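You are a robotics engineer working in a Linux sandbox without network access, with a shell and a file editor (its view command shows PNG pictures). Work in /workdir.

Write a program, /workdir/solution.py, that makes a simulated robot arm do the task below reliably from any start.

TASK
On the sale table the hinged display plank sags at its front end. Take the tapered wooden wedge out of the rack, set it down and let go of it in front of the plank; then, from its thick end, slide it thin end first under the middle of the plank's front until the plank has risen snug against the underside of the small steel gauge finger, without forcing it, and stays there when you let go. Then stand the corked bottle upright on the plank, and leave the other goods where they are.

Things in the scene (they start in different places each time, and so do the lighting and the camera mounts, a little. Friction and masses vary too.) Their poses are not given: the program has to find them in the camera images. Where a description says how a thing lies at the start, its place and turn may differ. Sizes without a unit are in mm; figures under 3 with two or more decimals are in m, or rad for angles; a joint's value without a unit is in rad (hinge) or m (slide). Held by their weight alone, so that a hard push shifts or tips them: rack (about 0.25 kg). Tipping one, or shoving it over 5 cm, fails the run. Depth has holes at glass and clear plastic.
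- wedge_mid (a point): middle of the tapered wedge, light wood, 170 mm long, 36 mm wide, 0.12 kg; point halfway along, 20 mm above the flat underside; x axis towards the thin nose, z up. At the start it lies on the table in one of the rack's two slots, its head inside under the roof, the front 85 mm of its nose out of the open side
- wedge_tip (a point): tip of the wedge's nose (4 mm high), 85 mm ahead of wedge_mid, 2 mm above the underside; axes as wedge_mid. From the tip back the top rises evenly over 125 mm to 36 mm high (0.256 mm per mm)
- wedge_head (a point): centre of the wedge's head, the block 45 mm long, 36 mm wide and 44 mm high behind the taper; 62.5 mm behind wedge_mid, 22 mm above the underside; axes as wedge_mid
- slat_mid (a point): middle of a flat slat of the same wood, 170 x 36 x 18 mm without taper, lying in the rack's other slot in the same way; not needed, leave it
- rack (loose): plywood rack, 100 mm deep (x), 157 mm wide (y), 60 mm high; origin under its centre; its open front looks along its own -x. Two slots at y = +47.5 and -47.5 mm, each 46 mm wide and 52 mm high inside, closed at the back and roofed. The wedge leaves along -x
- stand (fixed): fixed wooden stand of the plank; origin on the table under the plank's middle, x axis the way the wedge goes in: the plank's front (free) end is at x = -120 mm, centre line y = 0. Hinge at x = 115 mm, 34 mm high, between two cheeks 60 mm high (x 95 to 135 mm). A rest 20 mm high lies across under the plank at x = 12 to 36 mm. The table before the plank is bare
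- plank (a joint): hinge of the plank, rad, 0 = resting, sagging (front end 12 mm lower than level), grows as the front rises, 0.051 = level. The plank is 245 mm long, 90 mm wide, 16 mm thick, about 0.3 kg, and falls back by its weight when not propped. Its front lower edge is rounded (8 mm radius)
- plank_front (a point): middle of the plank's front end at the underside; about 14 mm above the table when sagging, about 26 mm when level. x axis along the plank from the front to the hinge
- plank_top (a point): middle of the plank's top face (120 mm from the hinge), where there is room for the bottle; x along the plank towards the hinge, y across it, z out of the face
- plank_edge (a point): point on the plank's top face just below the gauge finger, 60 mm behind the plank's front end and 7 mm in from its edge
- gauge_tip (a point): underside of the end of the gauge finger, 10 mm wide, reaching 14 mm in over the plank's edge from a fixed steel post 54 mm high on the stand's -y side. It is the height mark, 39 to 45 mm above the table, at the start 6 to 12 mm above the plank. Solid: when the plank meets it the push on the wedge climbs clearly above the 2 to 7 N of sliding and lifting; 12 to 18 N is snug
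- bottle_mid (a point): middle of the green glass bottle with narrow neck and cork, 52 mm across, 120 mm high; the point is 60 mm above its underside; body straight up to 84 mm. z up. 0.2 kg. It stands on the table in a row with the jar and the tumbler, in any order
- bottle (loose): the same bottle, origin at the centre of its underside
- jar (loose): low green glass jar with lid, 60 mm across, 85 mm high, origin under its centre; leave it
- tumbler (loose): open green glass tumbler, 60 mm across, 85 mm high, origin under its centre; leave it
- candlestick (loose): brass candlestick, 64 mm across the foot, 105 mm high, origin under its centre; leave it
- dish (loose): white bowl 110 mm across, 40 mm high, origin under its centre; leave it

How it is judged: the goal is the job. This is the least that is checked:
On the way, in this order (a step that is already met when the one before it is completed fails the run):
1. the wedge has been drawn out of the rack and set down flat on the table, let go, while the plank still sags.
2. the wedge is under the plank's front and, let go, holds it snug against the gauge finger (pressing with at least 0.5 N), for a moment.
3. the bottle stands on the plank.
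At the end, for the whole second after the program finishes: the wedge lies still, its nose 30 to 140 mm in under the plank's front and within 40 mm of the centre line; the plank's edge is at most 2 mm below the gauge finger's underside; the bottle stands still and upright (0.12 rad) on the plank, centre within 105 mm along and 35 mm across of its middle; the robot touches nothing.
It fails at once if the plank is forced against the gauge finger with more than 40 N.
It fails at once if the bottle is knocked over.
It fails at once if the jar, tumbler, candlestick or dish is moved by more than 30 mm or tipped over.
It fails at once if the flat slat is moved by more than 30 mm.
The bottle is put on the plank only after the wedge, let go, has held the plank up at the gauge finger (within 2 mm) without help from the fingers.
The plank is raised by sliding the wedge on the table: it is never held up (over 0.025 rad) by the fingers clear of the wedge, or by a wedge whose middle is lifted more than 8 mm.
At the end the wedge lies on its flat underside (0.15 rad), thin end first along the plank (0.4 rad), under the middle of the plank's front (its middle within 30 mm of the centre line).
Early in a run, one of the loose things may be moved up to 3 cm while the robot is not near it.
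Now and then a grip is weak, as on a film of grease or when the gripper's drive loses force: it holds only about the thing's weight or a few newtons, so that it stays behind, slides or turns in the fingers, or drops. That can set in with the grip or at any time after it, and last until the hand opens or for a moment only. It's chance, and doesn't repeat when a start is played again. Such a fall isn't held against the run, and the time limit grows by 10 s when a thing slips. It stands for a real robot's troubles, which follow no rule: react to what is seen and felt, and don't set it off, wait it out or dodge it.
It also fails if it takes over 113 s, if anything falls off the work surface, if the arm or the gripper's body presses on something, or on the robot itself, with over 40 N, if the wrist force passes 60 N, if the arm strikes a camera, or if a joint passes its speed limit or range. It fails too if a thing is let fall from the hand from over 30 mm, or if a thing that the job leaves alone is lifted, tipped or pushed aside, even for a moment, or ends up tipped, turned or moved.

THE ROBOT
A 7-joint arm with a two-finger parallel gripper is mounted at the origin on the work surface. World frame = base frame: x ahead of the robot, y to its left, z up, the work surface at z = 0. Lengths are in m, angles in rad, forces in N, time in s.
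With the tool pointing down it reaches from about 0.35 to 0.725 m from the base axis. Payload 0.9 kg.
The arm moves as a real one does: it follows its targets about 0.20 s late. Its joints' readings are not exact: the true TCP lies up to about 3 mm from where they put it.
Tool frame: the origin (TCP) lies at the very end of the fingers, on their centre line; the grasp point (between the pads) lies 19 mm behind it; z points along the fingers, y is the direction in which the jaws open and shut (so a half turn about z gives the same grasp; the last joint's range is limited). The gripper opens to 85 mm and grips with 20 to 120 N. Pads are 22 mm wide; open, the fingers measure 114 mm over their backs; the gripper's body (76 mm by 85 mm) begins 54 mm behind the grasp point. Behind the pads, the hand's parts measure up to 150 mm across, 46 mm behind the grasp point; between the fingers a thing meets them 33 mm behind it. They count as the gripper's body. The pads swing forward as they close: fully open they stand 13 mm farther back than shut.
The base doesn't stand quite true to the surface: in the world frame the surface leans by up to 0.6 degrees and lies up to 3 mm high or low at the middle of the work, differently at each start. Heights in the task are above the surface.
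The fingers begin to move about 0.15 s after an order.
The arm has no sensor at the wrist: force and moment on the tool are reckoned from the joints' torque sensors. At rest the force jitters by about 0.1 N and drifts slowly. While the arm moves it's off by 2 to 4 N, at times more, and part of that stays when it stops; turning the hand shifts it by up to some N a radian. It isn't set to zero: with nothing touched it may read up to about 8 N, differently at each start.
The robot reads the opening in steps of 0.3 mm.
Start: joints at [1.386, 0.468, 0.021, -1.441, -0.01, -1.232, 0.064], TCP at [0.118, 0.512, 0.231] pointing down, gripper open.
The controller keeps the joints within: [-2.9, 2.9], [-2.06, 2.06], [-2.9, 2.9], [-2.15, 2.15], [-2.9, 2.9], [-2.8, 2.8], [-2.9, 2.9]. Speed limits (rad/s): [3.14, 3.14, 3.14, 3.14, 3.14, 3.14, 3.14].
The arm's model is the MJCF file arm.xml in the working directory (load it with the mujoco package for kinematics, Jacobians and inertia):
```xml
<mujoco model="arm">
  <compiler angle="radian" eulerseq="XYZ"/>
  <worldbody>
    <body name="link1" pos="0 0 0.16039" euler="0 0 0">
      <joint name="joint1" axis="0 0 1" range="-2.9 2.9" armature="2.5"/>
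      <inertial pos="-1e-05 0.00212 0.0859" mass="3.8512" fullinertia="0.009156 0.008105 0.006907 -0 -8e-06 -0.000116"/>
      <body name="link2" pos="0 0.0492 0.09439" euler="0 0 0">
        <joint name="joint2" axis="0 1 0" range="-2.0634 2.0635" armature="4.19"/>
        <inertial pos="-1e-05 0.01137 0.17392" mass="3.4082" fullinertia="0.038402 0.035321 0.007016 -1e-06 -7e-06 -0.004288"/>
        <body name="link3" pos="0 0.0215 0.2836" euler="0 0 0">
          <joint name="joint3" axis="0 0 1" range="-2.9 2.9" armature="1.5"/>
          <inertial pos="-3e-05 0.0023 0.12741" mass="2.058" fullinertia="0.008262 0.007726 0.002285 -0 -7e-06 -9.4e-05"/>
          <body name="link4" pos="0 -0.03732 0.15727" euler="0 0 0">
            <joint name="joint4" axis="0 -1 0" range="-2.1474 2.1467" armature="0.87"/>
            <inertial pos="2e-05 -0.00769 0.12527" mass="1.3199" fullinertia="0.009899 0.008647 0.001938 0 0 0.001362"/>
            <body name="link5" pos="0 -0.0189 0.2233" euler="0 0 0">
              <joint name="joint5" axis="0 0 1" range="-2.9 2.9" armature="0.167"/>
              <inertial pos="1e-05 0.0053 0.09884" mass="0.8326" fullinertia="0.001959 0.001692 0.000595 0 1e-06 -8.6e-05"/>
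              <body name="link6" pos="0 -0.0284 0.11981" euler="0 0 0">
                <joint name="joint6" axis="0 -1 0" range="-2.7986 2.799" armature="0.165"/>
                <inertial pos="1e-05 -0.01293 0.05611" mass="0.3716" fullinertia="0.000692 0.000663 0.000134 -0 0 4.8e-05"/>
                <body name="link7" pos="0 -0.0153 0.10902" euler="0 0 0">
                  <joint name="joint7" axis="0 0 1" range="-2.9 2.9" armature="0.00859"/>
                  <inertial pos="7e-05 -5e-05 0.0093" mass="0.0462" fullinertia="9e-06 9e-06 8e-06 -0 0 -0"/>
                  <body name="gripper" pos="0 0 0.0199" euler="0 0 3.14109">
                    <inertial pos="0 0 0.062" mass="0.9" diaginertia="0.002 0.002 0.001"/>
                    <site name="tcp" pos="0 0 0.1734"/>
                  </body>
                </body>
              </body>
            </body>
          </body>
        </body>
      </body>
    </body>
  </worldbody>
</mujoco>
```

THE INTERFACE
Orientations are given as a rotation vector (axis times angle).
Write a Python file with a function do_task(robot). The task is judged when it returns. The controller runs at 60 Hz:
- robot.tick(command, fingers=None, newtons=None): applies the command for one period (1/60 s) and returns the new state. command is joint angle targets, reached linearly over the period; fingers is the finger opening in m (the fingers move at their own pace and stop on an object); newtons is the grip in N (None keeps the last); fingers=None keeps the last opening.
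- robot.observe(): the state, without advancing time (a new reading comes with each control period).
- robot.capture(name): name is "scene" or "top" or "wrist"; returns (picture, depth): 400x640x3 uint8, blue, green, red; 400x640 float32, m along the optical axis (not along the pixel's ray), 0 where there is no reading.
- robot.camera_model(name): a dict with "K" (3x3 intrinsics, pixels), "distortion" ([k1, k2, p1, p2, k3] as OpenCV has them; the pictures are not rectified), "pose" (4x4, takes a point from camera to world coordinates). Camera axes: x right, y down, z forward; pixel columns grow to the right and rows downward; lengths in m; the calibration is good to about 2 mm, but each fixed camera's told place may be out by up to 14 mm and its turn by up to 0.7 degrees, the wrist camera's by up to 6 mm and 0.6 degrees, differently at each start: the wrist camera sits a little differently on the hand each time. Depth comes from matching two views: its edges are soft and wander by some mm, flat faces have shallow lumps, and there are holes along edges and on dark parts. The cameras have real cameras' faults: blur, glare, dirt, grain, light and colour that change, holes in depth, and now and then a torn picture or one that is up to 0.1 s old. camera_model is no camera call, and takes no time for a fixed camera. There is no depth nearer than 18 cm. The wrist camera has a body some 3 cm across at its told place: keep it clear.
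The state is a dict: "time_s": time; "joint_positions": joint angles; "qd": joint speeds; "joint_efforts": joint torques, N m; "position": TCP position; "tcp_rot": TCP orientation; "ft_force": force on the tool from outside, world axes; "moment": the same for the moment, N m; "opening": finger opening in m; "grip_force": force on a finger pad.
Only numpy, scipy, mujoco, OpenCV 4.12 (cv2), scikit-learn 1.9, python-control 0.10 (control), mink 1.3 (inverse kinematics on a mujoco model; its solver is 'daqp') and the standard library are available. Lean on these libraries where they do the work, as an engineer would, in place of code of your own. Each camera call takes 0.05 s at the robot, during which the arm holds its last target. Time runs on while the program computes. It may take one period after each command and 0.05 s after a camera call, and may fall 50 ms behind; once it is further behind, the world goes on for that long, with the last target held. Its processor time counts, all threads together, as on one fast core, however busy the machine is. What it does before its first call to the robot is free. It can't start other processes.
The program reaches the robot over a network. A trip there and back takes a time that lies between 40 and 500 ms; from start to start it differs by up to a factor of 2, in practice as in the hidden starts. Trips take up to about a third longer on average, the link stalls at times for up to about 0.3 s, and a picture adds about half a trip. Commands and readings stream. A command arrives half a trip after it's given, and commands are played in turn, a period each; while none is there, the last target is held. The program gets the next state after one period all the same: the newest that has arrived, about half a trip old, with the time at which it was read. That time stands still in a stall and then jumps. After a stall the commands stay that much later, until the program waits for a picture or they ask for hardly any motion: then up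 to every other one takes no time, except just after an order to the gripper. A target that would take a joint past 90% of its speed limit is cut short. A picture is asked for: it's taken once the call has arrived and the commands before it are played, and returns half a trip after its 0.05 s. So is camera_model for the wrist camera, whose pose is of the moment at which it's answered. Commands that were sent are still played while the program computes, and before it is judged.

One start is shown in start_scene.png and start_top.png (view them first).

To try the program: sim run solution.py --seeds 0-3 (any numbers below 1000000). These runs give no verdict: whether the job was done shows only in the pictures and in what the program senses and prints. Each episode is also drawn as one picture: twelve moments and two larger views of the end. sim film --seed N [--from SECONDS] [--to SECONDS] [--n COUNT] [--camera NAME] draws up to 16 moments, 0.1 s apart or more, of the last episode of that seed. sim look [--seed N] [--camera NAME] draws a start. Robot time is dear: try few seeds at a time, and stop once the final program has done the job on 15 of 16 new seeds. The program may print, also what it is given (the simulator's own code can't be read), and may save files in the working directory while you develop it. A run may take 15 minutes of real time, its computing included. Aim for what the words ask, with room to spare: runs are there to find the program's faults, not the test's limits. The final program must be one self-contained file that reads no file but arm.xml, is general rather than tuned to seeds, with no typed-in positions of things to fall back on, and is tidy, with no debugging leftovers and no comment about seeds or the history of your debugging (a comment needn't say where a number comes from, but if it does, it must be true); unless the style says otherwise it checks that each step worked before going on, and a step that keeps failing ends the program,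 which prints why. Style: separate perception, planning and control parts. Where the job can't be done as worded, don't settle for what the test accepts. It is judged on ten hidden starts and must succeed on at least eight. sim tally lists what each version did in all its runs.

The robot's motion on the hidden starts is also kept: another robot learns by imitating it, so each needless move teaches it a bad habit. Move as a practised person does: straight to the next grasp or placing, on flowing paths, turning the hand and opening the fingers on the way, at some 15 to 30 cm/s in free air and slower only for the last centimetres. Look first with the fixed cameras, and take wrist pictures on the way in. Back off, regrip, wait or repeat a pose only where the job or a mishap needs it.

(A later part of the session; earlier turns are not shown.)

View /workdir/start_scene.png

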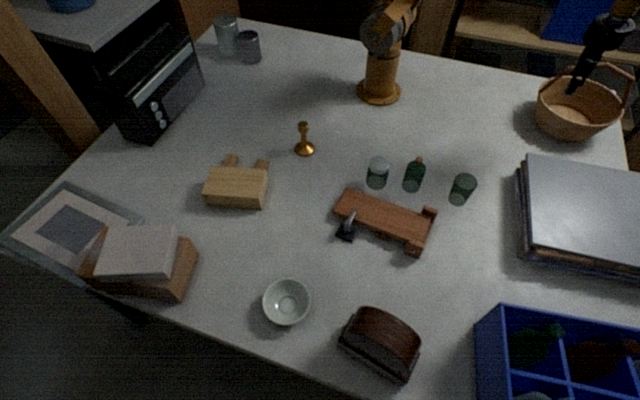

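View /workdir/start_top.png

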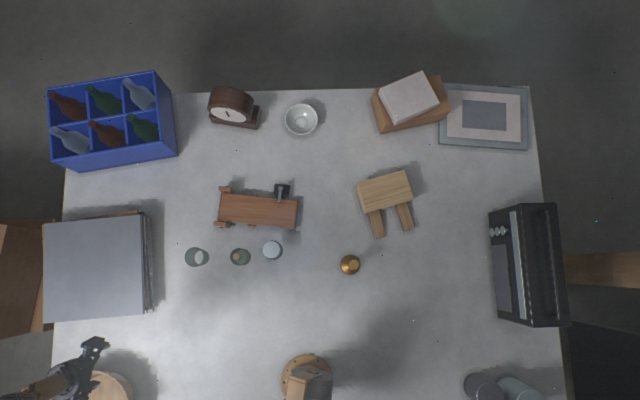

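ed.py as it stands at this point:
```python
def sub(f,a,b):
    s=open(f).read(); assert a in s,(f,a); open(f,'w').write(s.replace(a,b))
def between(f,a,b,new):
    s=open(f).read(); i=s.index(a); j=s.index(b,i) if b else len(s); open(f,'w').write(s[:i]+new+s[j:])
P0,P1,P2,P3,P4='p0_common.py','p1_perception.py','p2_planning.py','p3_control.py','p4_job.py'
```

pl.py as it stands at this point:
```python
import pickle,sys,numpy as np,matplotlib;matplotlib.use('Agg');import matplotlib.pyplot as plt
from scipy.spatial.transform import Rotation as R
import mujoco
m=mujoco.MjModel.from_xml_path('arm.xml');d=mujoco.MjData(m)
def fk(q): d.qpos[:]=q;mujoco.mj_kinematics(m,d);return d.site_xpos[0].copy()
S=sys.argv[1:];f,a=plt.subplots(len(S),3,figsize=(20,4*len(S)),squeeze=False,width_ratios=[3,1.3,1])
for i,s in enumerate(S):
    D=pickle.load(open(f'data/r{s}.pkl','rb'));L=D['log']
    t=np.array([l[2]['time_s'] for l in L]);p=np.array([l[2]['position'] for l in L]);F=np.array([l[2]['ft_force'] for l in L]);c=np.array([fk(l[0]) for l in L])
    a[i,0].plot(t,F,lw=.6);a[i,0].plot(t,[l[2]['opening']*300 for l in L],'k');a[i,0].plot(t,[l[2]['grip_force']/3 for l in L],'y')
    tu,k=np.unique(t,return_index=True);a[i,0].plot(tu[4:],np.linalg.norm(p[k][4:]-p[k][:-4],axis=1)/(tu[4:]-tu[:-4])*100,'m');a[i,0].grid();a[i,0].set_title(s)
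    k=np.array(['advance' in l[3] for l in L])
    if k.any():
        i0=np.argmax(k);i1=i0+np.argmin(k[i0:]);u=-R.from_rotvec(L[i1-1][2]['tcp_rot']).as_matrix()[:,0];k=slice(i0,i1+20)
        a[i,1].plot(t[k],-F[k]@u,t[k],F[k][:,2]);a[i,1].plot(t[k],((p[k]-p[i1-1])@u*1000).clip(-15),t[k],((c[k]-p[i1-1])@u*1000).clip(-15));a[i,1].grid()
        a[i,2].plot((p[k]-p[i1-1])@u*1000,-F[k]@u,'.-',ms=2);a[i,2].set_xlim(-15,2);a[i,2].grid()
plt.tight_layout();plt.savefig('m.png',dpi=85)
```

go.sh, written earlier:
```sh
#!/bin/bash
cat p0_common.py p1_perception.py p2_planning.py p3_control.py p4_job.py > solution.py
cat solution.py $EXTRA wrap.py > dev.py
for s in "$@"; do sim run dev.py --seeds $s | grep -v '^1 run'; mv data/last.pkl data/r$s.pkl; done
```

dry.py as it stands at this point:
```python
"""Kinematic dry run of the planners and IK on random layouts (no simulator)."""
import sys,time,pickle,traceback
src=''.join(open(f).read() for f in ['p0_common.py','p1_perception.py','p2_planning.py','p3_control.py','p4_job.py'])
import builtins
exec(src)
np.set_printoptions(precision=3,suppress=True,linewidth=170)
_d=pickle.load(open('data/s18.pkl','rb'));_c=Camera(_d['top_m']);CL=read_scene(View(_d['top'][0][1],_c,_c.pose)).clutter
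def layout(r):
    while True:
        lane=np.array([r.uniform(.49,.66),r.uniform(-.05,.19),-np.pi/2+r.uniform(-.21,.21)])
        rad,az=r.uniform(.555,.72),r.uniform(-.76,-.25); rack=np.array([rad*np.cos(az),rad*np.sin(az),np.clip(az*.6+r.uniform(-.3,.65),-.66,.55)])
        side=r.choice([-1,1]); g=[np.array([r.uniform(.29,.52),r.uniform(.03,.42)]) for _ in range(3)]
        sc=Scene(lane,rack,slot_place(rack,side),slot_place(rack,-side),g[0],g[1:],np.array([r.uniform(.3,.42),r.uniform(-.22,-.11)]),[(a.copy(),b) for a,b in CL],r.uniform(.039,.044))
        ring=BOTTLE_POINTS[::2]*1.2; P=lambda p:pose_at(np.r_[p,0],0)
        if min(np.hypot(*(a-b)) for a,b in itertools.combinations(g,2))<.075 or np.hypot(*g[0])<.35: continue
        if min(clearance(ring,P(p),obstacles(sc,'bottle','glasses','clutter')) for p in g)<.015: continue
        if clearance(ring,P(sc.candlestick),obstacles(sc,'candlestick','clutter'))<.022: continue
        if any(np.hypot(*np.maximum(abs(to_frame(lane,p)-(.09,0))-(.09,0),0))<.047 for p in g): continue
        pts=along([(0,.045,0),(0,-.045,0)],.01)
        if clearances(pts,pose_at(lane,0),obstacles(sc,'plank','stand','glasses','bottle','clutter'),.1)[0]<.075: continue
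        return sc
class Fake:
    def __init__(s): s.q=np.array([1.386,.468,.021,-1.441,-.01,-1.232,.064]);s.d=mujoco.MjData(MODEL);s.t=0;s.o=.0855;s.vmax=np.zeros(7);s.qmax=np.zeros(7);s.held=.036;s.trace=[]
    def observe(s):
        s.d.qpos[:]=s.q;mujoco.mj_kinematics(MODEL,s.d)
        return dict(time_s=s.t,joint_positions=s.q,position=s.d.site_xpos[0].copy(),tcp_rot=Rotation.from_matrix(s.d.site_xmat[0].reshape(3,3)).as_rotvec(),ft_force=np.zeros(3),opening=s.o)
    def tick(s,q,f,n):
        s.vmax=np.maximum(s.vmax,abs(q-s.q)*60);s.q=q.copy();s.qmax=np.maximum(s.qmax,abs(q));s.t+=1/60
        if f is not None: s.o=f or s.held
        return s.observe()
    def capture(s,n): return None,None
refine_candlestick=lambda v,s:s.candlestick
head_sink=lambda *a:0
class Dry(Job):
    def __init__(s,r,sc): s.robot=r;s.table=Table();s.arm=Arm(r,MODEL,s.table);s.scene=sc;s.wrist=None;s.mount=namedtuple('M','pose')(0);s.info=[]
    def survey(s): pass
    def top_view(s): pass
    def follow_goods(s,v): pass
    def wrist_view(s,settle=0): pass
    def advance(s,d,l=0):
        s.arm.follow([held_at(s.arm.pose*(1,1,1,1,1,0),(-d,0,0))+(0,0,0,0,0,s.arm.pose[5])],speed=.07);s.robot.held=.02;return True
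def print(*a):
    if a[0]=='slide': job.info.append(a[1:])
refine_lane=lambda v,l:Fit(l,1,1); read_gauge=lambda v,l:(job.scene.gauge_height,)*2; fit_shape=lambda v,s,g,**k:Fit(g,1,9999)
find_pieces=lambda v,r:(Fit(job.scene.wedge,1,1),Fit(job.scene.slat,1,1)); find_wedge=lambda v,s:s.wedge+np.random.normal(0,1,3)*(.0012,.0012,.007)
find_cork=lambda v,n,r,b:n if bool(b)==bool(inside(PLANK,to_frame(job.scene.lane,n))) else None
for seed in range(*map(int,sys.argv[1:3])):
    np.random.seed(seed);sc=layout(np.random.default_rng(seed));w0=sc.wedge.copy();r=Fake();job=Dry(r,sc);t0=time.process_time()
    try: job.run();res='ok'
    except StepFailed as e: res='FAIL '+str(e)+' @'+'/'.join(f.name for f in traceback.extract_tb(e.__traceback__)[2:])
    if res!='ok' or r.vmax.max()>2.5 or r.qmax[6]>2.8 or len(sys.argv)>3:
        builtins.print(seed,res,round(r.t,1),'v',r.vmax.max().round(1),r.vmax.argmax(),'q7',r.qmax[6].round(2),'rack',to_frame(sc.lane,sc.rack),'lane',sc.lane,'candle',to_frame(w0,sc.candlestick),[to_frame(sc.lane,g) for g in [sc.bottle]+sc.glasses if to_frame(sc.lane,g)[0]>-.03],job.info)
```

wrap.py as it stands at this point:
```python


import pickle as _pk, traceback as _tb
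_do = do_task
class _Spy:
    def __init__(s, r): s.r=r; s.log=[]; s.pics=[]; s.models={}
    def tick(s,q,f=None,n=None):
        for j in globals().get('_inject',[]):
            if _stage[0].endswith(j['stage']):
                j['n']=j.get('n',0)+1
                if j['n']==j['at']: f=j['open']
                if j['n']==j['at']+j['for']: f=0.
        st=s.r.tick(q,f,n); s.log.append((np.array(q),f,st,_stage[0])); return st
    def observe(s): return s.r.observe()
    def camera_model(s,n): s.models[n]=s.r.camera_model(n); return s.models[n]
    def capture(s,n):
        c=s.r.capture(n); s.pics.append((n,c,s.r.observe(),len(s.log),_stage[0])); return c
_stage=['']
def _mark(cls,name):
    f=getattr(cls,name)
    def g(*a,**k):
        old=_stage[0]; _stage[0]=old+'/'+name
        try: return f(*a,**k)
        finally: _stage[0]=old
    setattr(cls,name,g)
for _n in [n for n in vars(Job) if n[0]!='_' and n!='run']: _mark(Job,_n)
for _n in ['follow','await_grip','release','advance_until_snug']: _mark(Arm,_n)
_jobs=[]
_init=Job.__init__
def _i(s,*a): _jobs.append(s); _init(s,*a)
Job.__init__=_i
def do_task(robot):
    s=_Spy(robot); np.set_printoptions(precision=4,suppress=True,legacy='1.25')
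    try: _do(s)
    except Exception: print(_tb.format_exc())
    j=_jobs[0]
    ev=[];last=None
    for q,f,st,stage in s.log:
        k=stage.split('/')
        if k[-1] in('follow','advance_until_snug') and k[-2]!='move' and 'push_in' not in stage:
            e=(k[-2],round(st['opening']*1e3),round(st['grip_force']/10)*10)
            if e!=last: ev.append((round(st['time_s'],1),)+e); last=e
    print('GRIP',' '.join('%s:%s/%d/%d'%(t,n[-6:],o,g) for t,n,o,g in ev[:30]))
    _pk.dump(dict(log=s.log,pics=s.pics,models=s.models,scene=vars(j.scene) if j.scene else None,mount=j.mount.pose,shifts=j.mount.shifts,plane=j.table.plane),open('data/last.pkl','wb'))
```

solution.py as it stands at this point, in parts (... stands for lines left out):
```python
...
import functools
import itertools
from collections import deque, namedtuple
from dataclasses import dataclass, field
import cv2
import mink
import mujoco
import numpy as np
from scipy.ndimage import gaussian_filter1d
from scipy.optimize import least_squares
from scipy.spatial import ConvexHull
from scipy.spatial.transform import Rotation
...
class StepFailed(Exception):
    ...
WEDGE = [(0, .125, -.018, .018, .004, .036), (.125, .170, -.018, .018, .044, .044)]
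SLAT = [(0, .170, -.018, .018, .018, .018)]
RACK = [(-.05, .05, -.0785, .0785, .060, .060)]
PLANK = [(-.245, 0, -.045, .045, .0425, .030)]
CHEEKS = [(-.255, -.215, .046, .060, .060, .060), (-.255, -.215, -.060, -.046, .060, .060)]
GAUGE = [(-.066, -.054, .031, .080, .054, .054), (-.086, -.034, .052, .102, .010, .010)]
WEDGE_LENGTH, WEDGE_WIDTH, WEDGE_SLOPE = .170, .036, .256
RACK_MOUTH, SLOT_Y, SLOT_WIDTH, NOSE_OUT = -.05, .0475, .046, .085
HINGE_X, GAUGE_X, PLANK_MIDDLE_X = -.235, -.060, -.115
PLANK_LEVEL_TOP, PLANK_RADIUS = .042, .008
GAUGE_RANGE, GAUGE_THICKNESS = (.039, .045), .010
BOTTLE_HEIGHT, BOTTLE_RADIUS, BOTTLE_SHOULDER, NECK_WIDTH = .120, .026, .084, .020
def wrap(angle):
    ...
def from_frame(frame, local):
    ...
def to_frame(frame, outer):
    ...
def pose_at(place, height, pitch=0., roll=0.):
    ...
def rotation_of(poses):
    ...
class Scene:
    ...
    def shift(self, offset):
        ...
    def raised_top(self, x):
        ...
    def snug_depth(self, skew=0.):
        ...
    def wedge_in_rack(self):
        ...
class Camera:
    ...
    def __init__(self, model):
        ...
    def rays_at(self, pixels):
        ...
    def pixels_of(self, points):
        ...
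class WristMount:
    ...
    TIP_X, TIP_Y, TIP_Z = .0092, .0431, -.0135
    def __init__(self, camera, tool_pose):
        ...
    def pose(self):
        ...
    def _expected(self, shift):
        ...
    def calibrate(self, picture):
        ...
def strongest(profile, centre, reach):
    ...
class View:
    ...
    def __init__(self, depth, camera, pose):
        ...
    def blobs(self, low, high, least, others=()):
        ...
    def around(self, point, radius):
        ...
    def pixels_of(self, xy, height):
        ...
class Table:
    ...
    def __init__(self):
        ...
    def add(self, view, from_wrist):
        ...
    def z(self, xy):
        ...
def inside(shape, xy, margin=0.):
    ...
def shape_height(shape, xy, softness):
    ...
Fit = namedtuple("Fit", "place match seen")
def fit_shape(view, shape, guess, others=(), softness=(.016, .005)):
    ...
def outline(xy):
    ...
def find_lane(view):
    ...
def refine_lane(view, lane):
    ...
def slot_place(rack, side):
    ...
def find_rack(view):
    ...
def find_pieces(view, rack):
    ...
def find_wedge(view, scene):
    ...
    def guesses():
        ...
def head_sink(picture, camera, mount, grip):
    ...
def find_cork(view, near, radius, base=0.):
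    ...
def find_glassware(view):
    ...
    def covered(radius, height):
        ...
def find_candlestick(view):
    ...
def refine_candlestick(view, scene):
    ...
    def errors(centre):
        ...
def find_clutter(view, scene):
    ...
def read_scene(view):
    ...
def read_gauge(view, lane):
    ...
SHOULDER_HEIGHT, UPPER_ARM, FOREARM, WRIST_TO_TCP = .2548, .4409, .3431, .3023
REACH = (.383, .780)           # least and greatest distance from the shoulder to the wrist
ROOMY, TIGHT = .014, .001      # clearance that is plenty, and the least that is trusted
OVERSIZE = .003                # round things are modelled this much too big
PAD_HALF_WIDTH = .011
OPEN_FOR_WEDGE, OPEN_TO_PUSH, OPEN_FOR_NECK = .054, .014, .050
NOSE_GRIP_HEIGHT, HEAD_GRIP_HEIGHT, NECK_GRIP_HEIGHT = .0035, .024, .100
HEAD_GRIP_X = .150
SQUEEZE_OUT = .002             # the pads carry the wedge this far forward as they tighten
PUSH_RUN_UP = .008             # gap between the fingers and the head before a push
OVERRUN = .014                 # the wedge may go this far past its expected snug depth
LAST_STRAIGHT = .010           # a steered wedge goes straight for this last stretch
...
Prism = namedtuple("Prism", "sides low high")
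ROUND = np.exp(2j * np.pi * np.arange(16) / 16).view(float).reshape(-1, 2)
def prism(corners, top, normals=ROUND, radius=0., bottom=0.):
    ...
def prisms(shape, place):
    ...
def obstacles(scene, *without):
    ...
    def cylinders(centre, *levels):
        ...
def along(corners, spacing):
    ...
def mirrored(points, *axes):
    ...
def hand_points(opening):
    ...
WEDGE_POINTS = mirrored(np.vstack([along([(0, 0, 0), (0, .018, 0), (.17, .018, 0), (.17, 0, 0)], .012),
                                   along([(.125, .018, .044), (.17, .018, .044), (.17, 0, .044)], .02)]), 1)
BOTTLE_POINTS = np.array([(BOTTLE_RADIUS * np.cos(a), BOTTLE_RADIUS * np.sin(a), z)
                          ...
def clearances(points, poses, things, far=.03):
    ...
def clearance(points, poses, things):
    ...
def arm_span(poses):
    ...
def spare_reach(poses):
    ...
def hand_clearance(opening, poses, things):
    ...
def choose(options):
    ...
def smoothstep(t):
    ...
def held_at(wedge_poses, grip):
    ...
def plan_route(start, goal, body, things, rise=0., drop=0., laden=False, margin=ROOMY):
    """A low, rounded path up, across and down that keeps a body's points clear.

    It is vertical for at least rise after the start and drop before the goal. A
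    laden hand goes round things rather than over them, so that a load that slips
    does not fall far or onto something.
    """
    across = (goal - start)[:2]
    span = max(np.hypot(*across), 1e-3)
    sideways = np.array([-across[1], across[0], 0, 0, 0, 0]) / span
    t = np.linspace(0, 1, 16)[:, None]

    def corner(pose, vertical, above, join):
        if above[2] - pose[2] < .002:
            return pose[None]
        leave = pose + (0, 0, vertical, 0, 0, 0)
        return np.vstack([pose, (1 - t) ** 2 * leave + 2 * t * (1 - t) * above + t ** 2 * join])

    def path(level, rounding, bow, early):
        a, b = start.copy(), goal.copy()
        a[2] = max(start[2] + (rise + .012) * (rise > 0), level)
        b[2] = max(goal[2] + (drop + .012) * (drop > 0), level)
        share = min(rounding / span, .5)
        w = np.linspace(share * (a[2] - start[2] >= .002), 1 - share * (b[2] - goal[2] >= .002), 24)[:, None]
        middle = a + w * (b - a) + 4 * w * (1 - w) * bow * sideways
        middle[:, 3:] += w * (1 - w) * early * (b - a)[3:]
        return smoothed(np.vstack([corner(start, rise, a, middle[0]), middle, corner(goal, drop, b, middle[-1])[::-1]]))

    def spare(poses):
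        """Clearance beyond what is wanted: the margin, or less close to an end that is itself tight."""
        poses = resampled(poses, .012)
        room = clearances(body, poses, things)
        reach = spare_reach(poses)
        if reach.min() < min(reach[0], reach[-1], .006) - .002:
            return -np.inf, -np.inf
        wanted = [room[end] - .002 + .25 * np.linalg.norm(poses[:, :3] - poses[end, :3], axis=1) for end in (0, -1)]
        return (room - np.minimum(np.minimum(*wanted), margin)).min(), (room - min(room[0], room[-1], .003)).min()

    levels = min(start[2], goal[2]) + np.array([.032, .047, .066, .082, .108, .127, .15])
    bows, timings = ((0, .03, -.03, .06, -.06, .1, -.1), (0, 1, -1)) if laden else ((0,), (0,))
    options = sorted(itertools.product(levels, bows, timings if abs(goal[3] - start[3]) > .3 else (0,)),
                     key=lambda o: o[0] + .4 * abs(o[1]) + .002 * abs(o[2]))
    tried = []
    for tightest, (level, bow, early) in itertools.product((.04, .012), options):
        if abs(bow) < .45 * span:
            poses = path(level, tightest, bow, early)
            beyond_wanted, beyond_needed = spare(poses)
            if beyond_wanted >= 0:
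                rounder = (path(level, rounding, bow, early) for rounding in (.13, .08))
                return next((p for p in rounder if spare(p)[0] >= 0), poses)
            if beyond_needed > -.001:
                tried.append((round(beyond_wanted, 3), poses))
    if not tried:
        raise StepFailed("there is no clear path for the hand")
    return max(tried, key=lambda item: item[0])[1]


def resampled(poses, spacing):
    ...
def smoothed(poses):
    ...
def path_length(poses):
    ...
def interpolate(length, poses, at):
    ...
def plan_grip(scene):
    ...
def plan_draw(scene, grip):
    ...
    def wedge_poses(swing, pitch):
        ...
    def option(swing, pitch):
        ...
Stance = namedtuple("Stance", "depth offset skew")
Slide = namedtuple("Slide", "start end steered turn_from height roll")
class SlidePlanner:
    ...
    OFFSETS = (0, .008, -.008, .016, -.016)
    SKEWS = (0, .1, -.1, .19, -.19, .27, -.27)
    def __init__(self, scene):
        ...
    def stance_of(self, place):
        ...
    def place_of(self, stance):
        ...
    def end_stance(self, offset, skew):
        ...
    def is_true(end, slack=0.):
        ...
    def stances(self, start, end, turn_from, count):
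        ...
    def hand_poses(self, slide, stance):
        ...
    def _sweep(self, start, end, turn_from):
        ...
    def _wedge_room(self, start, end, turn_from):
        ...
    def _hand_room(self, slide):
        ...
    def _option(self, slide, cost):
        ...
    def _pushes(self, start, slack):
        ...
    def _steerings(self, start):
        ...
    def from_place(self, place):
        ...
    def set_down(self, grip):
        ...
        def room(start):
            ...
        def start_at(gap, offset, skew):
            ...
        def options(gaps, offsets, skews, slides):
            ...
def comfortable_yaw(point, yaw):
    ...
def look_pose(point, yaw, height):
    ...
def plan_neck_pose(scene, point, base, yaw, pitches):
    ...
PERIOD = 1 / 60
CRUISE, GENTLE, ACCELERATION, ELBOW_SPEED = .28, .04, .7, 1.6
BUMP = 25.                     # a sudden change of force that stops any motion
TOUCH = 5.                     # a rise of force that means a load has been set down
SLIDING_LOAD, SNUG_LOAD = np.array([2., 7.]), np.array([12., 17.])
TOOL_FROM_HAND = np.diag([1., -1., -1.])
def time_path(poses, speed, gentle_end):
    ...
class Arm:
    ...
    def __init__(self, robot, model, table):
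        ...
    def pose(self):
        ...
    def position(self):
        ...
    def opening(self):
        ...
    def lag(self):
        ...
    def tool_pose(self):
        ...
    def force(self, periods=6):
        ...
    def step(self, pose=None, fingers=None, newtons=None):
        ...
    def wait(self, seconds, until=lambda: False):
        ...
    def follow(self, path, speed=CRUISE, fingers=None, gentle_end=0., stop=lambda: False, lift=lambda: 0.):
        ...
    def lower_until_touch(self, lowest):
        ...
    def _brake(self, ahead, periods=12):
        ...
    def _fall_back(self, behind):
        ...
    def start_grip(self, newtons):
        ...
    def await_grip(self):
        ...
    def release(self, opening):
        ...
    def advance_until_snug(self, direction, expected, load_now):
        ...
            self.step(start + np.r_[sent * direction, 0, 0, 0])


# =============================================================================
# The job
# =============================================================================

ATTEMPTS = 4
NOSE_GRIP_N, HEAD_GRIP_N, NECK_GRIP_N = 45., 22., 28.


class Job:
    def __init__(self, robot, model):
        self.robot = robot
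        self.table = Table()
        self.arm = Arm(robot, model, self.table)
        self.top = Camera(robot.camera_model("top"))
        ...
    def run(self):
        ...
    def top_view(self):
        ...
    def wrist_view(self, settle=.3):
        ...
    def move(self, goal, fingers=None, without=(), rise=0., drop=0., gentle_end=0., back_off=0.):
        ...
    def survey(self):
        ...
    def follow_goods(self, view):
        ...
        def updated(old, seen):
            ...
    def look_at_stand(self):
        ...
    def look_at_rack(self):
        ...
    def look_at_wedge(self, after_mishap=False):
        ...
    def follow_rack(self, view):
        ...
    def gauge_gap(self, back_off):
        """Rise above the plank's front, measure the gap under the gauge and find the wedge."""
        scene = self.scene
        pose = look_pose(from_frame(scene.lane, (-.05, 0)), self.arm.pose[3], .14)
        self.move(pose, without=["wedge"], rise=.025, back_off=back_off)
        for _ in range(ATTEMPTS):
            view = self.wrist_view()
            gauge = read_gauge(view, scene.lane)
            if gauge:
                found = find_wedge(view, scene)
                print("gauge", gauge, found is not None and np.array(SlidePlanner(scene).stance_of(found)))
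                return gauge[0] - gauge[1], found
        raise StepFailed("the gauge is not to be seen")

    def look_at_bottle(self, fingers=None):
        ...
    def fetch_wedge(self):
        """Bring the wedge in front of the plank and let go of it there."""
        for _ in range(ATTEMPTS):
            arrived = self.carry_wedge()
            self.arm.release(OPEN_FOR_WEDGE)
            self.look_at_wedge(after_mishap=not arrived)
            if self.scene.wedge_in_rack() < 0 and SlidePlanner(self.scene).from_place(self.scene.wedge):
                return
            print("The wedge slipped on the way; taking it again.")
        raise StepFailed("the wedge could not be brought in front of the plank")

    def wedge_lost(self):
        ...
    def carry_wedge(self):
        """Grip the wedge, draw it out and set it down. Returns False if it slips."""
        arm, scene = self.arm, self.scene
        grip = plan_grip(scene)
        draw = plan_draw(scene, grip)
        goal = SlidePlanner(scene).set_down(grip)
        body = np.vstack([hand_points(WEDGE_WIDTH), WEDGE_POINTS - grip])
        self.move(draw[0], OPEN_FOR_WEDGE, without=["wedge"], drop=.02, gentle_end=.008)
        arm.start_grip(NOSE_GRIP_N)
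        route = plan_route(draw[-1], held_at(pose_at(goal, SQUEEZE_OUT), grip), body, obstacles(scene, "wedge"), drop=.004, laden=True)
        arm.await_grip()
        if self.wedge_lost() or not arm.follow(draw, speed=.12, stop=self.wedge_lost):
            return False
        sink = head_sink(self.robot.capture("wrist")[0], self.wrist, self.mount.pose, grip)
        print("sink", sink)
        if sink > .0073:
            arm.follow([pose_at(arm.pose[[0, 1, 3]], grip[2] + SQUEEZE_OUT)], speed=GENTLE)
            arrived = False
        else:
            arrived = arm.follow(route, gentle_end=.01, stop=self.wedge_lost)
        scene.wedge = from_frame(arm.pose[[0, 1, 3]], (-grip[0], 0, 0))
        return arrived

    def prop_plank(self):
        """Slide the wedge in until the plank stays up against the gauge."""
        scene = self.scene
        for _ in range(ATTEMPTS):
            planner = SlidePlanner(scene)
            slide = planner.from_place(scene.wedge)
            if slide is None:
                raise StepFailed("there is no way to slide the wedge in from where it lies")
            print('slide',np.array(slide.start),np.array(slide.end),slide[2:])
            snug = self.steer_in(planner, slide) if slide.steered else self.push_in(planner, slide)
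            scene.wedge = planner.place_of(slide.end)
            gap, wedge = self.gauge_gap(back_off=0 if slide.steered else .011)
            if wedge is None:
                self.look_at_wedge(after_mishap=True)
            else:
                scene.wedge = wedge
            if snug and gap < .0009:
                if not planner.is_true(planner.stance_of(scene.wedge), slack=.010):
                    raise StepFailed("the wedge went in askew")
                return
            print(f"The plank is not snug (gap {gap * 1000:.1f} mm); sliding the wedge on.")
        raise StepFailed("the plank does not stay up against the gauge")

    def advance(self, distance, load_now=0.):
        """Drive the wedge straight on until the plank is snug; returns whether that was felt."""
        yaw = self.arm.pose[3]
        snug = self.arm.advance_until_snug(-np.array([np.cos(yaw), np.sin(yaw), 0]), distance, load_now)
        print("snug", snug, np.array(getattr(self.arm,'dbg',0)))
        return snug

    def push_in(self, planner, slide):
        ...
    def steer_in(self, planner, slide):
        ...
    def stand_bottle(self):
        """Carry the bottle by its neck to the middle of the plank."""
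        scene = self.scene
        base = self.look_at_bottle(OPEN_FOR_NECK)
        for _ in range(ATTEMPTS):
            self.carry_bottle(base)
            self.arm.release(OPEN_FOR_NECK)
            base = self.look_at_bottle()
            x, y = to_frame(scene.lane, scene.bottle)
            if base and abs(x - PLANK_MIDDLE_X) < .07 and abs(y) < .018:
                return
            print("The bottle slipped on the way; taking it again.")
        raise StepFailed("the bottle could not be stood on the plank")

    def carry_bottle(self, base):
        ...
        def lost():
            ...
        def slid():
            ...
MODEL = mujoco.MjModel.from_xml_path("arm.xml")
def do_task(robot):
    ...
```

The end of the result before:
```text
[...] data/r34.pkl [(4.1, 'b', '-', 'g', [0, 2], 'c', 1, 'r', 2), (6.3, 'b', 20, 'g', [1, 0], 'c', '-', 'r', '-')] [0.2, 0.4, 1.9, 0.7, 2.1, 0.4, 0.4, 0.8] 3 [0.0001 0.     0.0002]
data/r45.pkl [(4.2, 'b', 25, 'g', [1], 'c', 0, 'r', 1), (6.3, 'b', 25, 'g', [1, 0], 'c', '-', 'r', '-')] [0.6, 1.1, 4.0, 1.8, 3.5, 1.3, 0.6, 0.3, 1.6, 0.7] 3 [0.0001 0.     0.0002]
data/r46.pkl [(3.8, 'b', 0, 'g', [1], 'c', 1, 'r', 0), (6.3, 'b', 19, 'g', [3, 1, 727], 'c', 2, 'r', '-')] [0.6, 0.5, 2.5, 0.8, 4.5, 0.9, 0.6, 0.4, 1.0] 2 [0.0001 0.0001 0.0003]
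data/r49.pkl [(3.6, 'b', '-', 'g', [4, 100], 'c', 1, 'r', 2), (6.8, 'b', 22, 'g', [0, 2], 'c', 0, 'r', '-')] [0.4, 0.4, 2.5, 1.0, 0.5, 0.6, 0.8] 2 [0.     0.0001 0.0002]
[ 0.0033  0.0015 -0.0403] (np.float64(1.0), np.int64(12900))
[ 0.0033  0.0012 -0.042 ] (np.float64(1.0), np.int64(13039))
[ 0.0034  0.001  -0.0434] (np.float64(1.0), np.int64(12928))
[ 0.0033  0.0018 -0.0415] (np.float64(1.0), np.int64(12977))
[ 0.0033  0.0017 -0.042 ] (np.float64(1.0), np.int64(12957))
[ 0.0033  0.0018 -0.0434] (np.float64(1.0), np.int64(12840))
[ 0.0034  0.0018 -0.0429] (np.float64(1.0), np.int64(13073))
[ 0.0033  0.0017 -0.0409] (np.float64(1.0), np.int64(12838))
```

```bash
cd /workdir; python - <<'E'
from ed import *
import re
sub(P2,"    levels = min(start[2], goal[2]) + np.array([.032, .047, .066, .082, .108, .127, .15])\n","    levels = min(start[2], goal[2]) + np.array([.032, .047, .066, .082, .108, .127, .15] + [0] * (not laden))\n")
sub(P4,'''self.move(pose, without=["wedge"], rise=.025, back_off=back_off)''','''self.move(pose, rise=.025, back_off=back_off)''')
s=open(P4).read()
s=re.sub(r'''^ *print\(["'](gauge|rack|candle|wedge|cork|sink|slide|snug|slid)["'].*\n''','',s,flags=re.M)
open(P4,'w').write(s)
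sub(P4,'''        snug = self.arm.advance_until_snug(-np.array([np.cos(yaw), np.sin(yaw), 0]), distance, load_now)
        return snug
''','''        return self.arm.advance_until_snug(-np.array([np.cos(yaw), np.sin(yaw), 0]), distance, load_now)
''')
s=open(P3).read(); open(P3,'w').write(re.sub(r'^ *self\.dbg.*\n','',s,flags=re.M))
sub(P4,'''        sink = head_sink(self.robot.capture("wrist")[0], self.wrist, self.mount.pose, grip)
        if sink > .0073:''','''        if head_sink(self.robot.capture("wrist")[0], self.wrist, self.mount.pose, grip) > MOST_SINK:''')
sub(P4,"ATTEMPTS = 4\n","ATTEMPTS = 4\nMOST_SINK = .0073              # a held wedge whose head seems lower than this has slipped\nMOST_GAP = .0009               # a measured gap under the gauge that still counts as touching\n")
sub(P4,"gap < .0009","gap < MOST_GAP")
sub(P4,'''from_place(self.scene.wedge):
                return
''','''from_place(self.scene.wedge):
                print("The wedge lies in front of the plank.")
                return
''')
sub(P4,'''                if not planner.is_true(planner.stance_of(scene.wedge), slack=.010):
                    raise StepFailed("the wedge went in askew")
                return
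''','''                stance = planner.stance_of(scene.wedge)
                if not planner.is_true(stance, slack=.010):
                    raise StepFailed("the wedge went in askew")
                print(f"The plank is snug: gap {gap * 1000:.1f} mm; wedge {stance.depth * 1000:.0f} mm in, "
                      f"{stance.offset * 1000:.0f} mm aside, turned {stance.skew:.2f} rad.")
                return
''')
sub(P4,'''abs(y) < .018:
''','''abs(y) < .018:
                print(f"The bottle stands on the plank, {np.hypot(x - PLANK_MIDDLE_X, y) * 1000:.0f} mm from its middle.")
''')
sub('dry.py',"    if a[0]=='slide': job.info.append(a[1:])","    pass")
sub('wrap.py',"    j=_jobs[0]\n","""    j=_jobs[0]
    try:
        v0=View([p for p in s.pics if p[0]=='top'][0][1][1],j.top,j.top.pose); v=View(s.capture('top')[1],j.top,j.top.pose)
        r0,r1=find_rack(v0),fit_shape(v,RACK,j.scene.rack-np.r_[j.top_offset,0]).place
        sl=[fit_shape(x,SLAT,j.scene.slat-np.r_[j.top_offset,0],[(RACK,r)],(.008,.005)).place for x,r in((v0,r0),(v,r1))]
        g0=find_glassware(v0)[1];c=find_candlestick(v)
        print('MOVED rack',r1-r0,'slat',sl[1]-sl[0],'candle',c is not None and c-find_candlestick(v0),'glass',[round(min(np.hypot(*(g-h)) for h in g0),4) for g in find_glassware(v)[1]])
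    except Exception: print(_tb.format_exc())
""")
sub('wrap.py',"_jobs=[]","""def _tell(name,fmt):
    f=globals()[name]
    def g(*a,**k):
        r=f(*a,**k); print(name,fmt(r,a)); return r
    globals()[name]=g
_tell('head_sink',lambda r,a:round(r,4)); _tell('plan_draw',lambda r,a:((r[-1]-r[0])[3:5],to_frame(a[0].wedge,a[0].candlestick)))
_jobs=[]""")
E
export OMP_NUM_THREADS=1; (for i in 0 1 2 3; do python dry.py $((300+i*30)) $((300+i*30+30)) > d$i.txt 2>&1 & done; wait); cat d?.txt; ./go.sh 15 11 21 18 42; python pl.py 15 11 21 18 42
```

View /workdir/m.png

```text
300 FAIL there is no room to set the wedge down in front of the plank @fetch_wedge/carry_wedge/set_down 4.5 v 1.3 2 q7 0.56 rack [0.186 0.046 1.877] lane [ 0.578 -0.025 -1.779] candle [-0.032  0.159] [] []
362 FAIL there is no room to draw the wedge out of the rack @fetch_wedge/carry_wedge/plan_draw 5.5 v 1.3 2 q7 0.93 rack [0.59  0.075 1.818] lane [ 0.557  0.114 -1.741] candle [0.042 0.329] [array([-0.001, -0.229])] []
393 FAIL there is no room to set the wedge down in front of the plank @fetch_wedge/carry_wedge/set_down 3.9 v 1.3 2 q7 0.1 rack [ 0.169 -0.023  1.38 ] lane [ 0.555  0.018 -1.44 ] candle [-0.072 -0.076] [] []
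seed 15: ran (35.6 s, 0.89 s of it while the program computed)
  peaks (forces smoothed over 0.04 s; joint_speed as a share of its limit): {'wrist_N': 18.08, 'joint_speed': 0.64}
  printed:
    plan_draw (array([0.3065, 0.22  ]), array([-0.0532,  0.0501]))
    head_sink 0.0024
    The wedge lies in front of the plank.
    The plank is snug: gap -0.3 mm; wedge 100 mm in, 1 mm aside, turned -0.01 rad.
    The bottle stands on the plank, 1 mm from its middle.
    MOVED rack [ 0.003  -0.0017  0.0005] slat [ 0.0023  0.0039 -0.0372] candle [ 0.0002 -0.0029] glass [0.1764, 0.0018, 0.0]
    GRIP 8.7:_wedge/35/40 17.5:eer_in/35/20 20.5:dvance/35/20 29.8:bottle/20/20
seed 15 drawn, picture: /workdir/pics/film_40_15.png
seed 11: ran (36.93 s, 0.6 s of it while the program computed)
  peaks (forces smoothed over 0.04 s; joint_speed as a share of its limit): {'wrist_N': 17.97, 'joint_speed': 0.57}
  printed:
    plan_draw (array([0.4995, 0.22  ]), array([-0.0856,  0.0159]))
    head_sink 0.0054
    The wedge lies in front of the plank.
    The plank is snug: gap -0.3 mm; wedge 82 mm in, -3 mm aside, turned -0.26 rad.
    The bottle slipped on the way; taking it again.
    The bottle stands on the plank, 2 mm from its middle.
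    MOVED rack [-0.0005  0.0004 -0.0127] slat [ 0.0009 -0.0033  0.0765] candle [ 0.     -0.0016] glass []
    GRIP 8.0:_wedge/35/40 26.2:bottle/19/20 26.3:bottle/20/20 26.3:bottle/20/10 26.4:bottle/21/10 26.6:bottle/21/0 26.7:bottle/20/0 26.8:bottle/19/0 26.8:bottle/18/0 26.9:bottle/12/0 26.9:bottle/10/0 26.9:bottle/6/0 26.9:bottle/3/0 26.9:bottle/1/0 26.9:bottle/0/0 30.2:bottle/19/20
seed 11 drawn, picture: /workdir/pics/film_41_11.png
seed 21: ran (33.22 s, 0.45 s of it while the program computed)
  peaks (forces smoothed over 0.04 s; joint_speed as a share of its limit): {'wrist_N': 17.1, 'joint_speed': 0.56}
  printed:
    plan_draw (array([-0.0029,  0.    ]), array([-0.134 ,  0.2343]))
    head_sink 0.0045
    The wedge lies in front of the plank.
    The plank is snug: gap -0.3 mm; wedge 93 mm in, -2 mm aside, turned 0.02 rad.
    The bottle stands on the plank, 1 mm from its middle.
    MOVED rack [ 0.0033 -0.0007  0.0285] slat [ 0.0007  0.0032 -0.0491] candle [-0.0015 -0.0027] glass [0.0]
    GRIP 9.4:_wedge/35/50 10.0:_wedge/35/40 26.6:bottle/20/20
seed 21 drawn, picture: /workdir/pics/film_42_21.png
seed 18: ran (31.72 s, 0.45 s of it while the program computed)
  peaks (forces smoothed over 0.04 s; joint_speed as a share of its limit): {'wrist_N': 16.56, 'joint_speed': 0.46}
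  printed:
    plan_draw (array([0.0168, 0.    ]), array([-0.2121,  0.1857]))
    head_sink 0.003
    The wedge lies in front of the plank.
    The plank is snug: gap -0.4 mm; wedge 97 mm in, -1 mm aside, turned -0.01 rad.
    The bottle stands on the plank, 1 mm from its middle.
    MOVED rack [ 0.0017 -0.0014 -0.0242] slat [-0.0019 -0.0009  0.0247] candle [-0.0002  0.0009] glass [0.0011, 0.2537]
    GRIP 9.2:_wedge/35/50 9.7:_wedge/35/40 26.1:bottle/20/20
seed 18 drawn, picture: /workdir/pics/film_43_18.png
seed 42: ran (31.62 s, 0.85 s of it while the program computed)
  peaks (forces smoothed over 0.04 s; joint_speed as a share of its limit): {'wrist_N': 23.18, 'joint_speed': 0.54}
  printed:
    plan_draw (array([0.0014, 0.    ]), array([0.0339, 0.1114]))
    head_sink 0.0004
    The wedge lies in front of the plank.
    The plank is snug: gap 0.1 mm; wedge 99 mm in, 2 mm aside, turned -0.01 rad.
    The bottle stands on the plank, 1 mm from its middle.
    MOVED rack [-0.0001  0.0003 -0.0392] slat [-0.0007  0.0034 -0.088 ] candle [-0.0008 -0.0008] glass [0.0001, 0.0035, 0.2958]
    GRIP 8.8:_wedge/35/40 25.9:bottle/20/20
seed 42 drawn, picture: /workdir/pics/film_44_42.png
```

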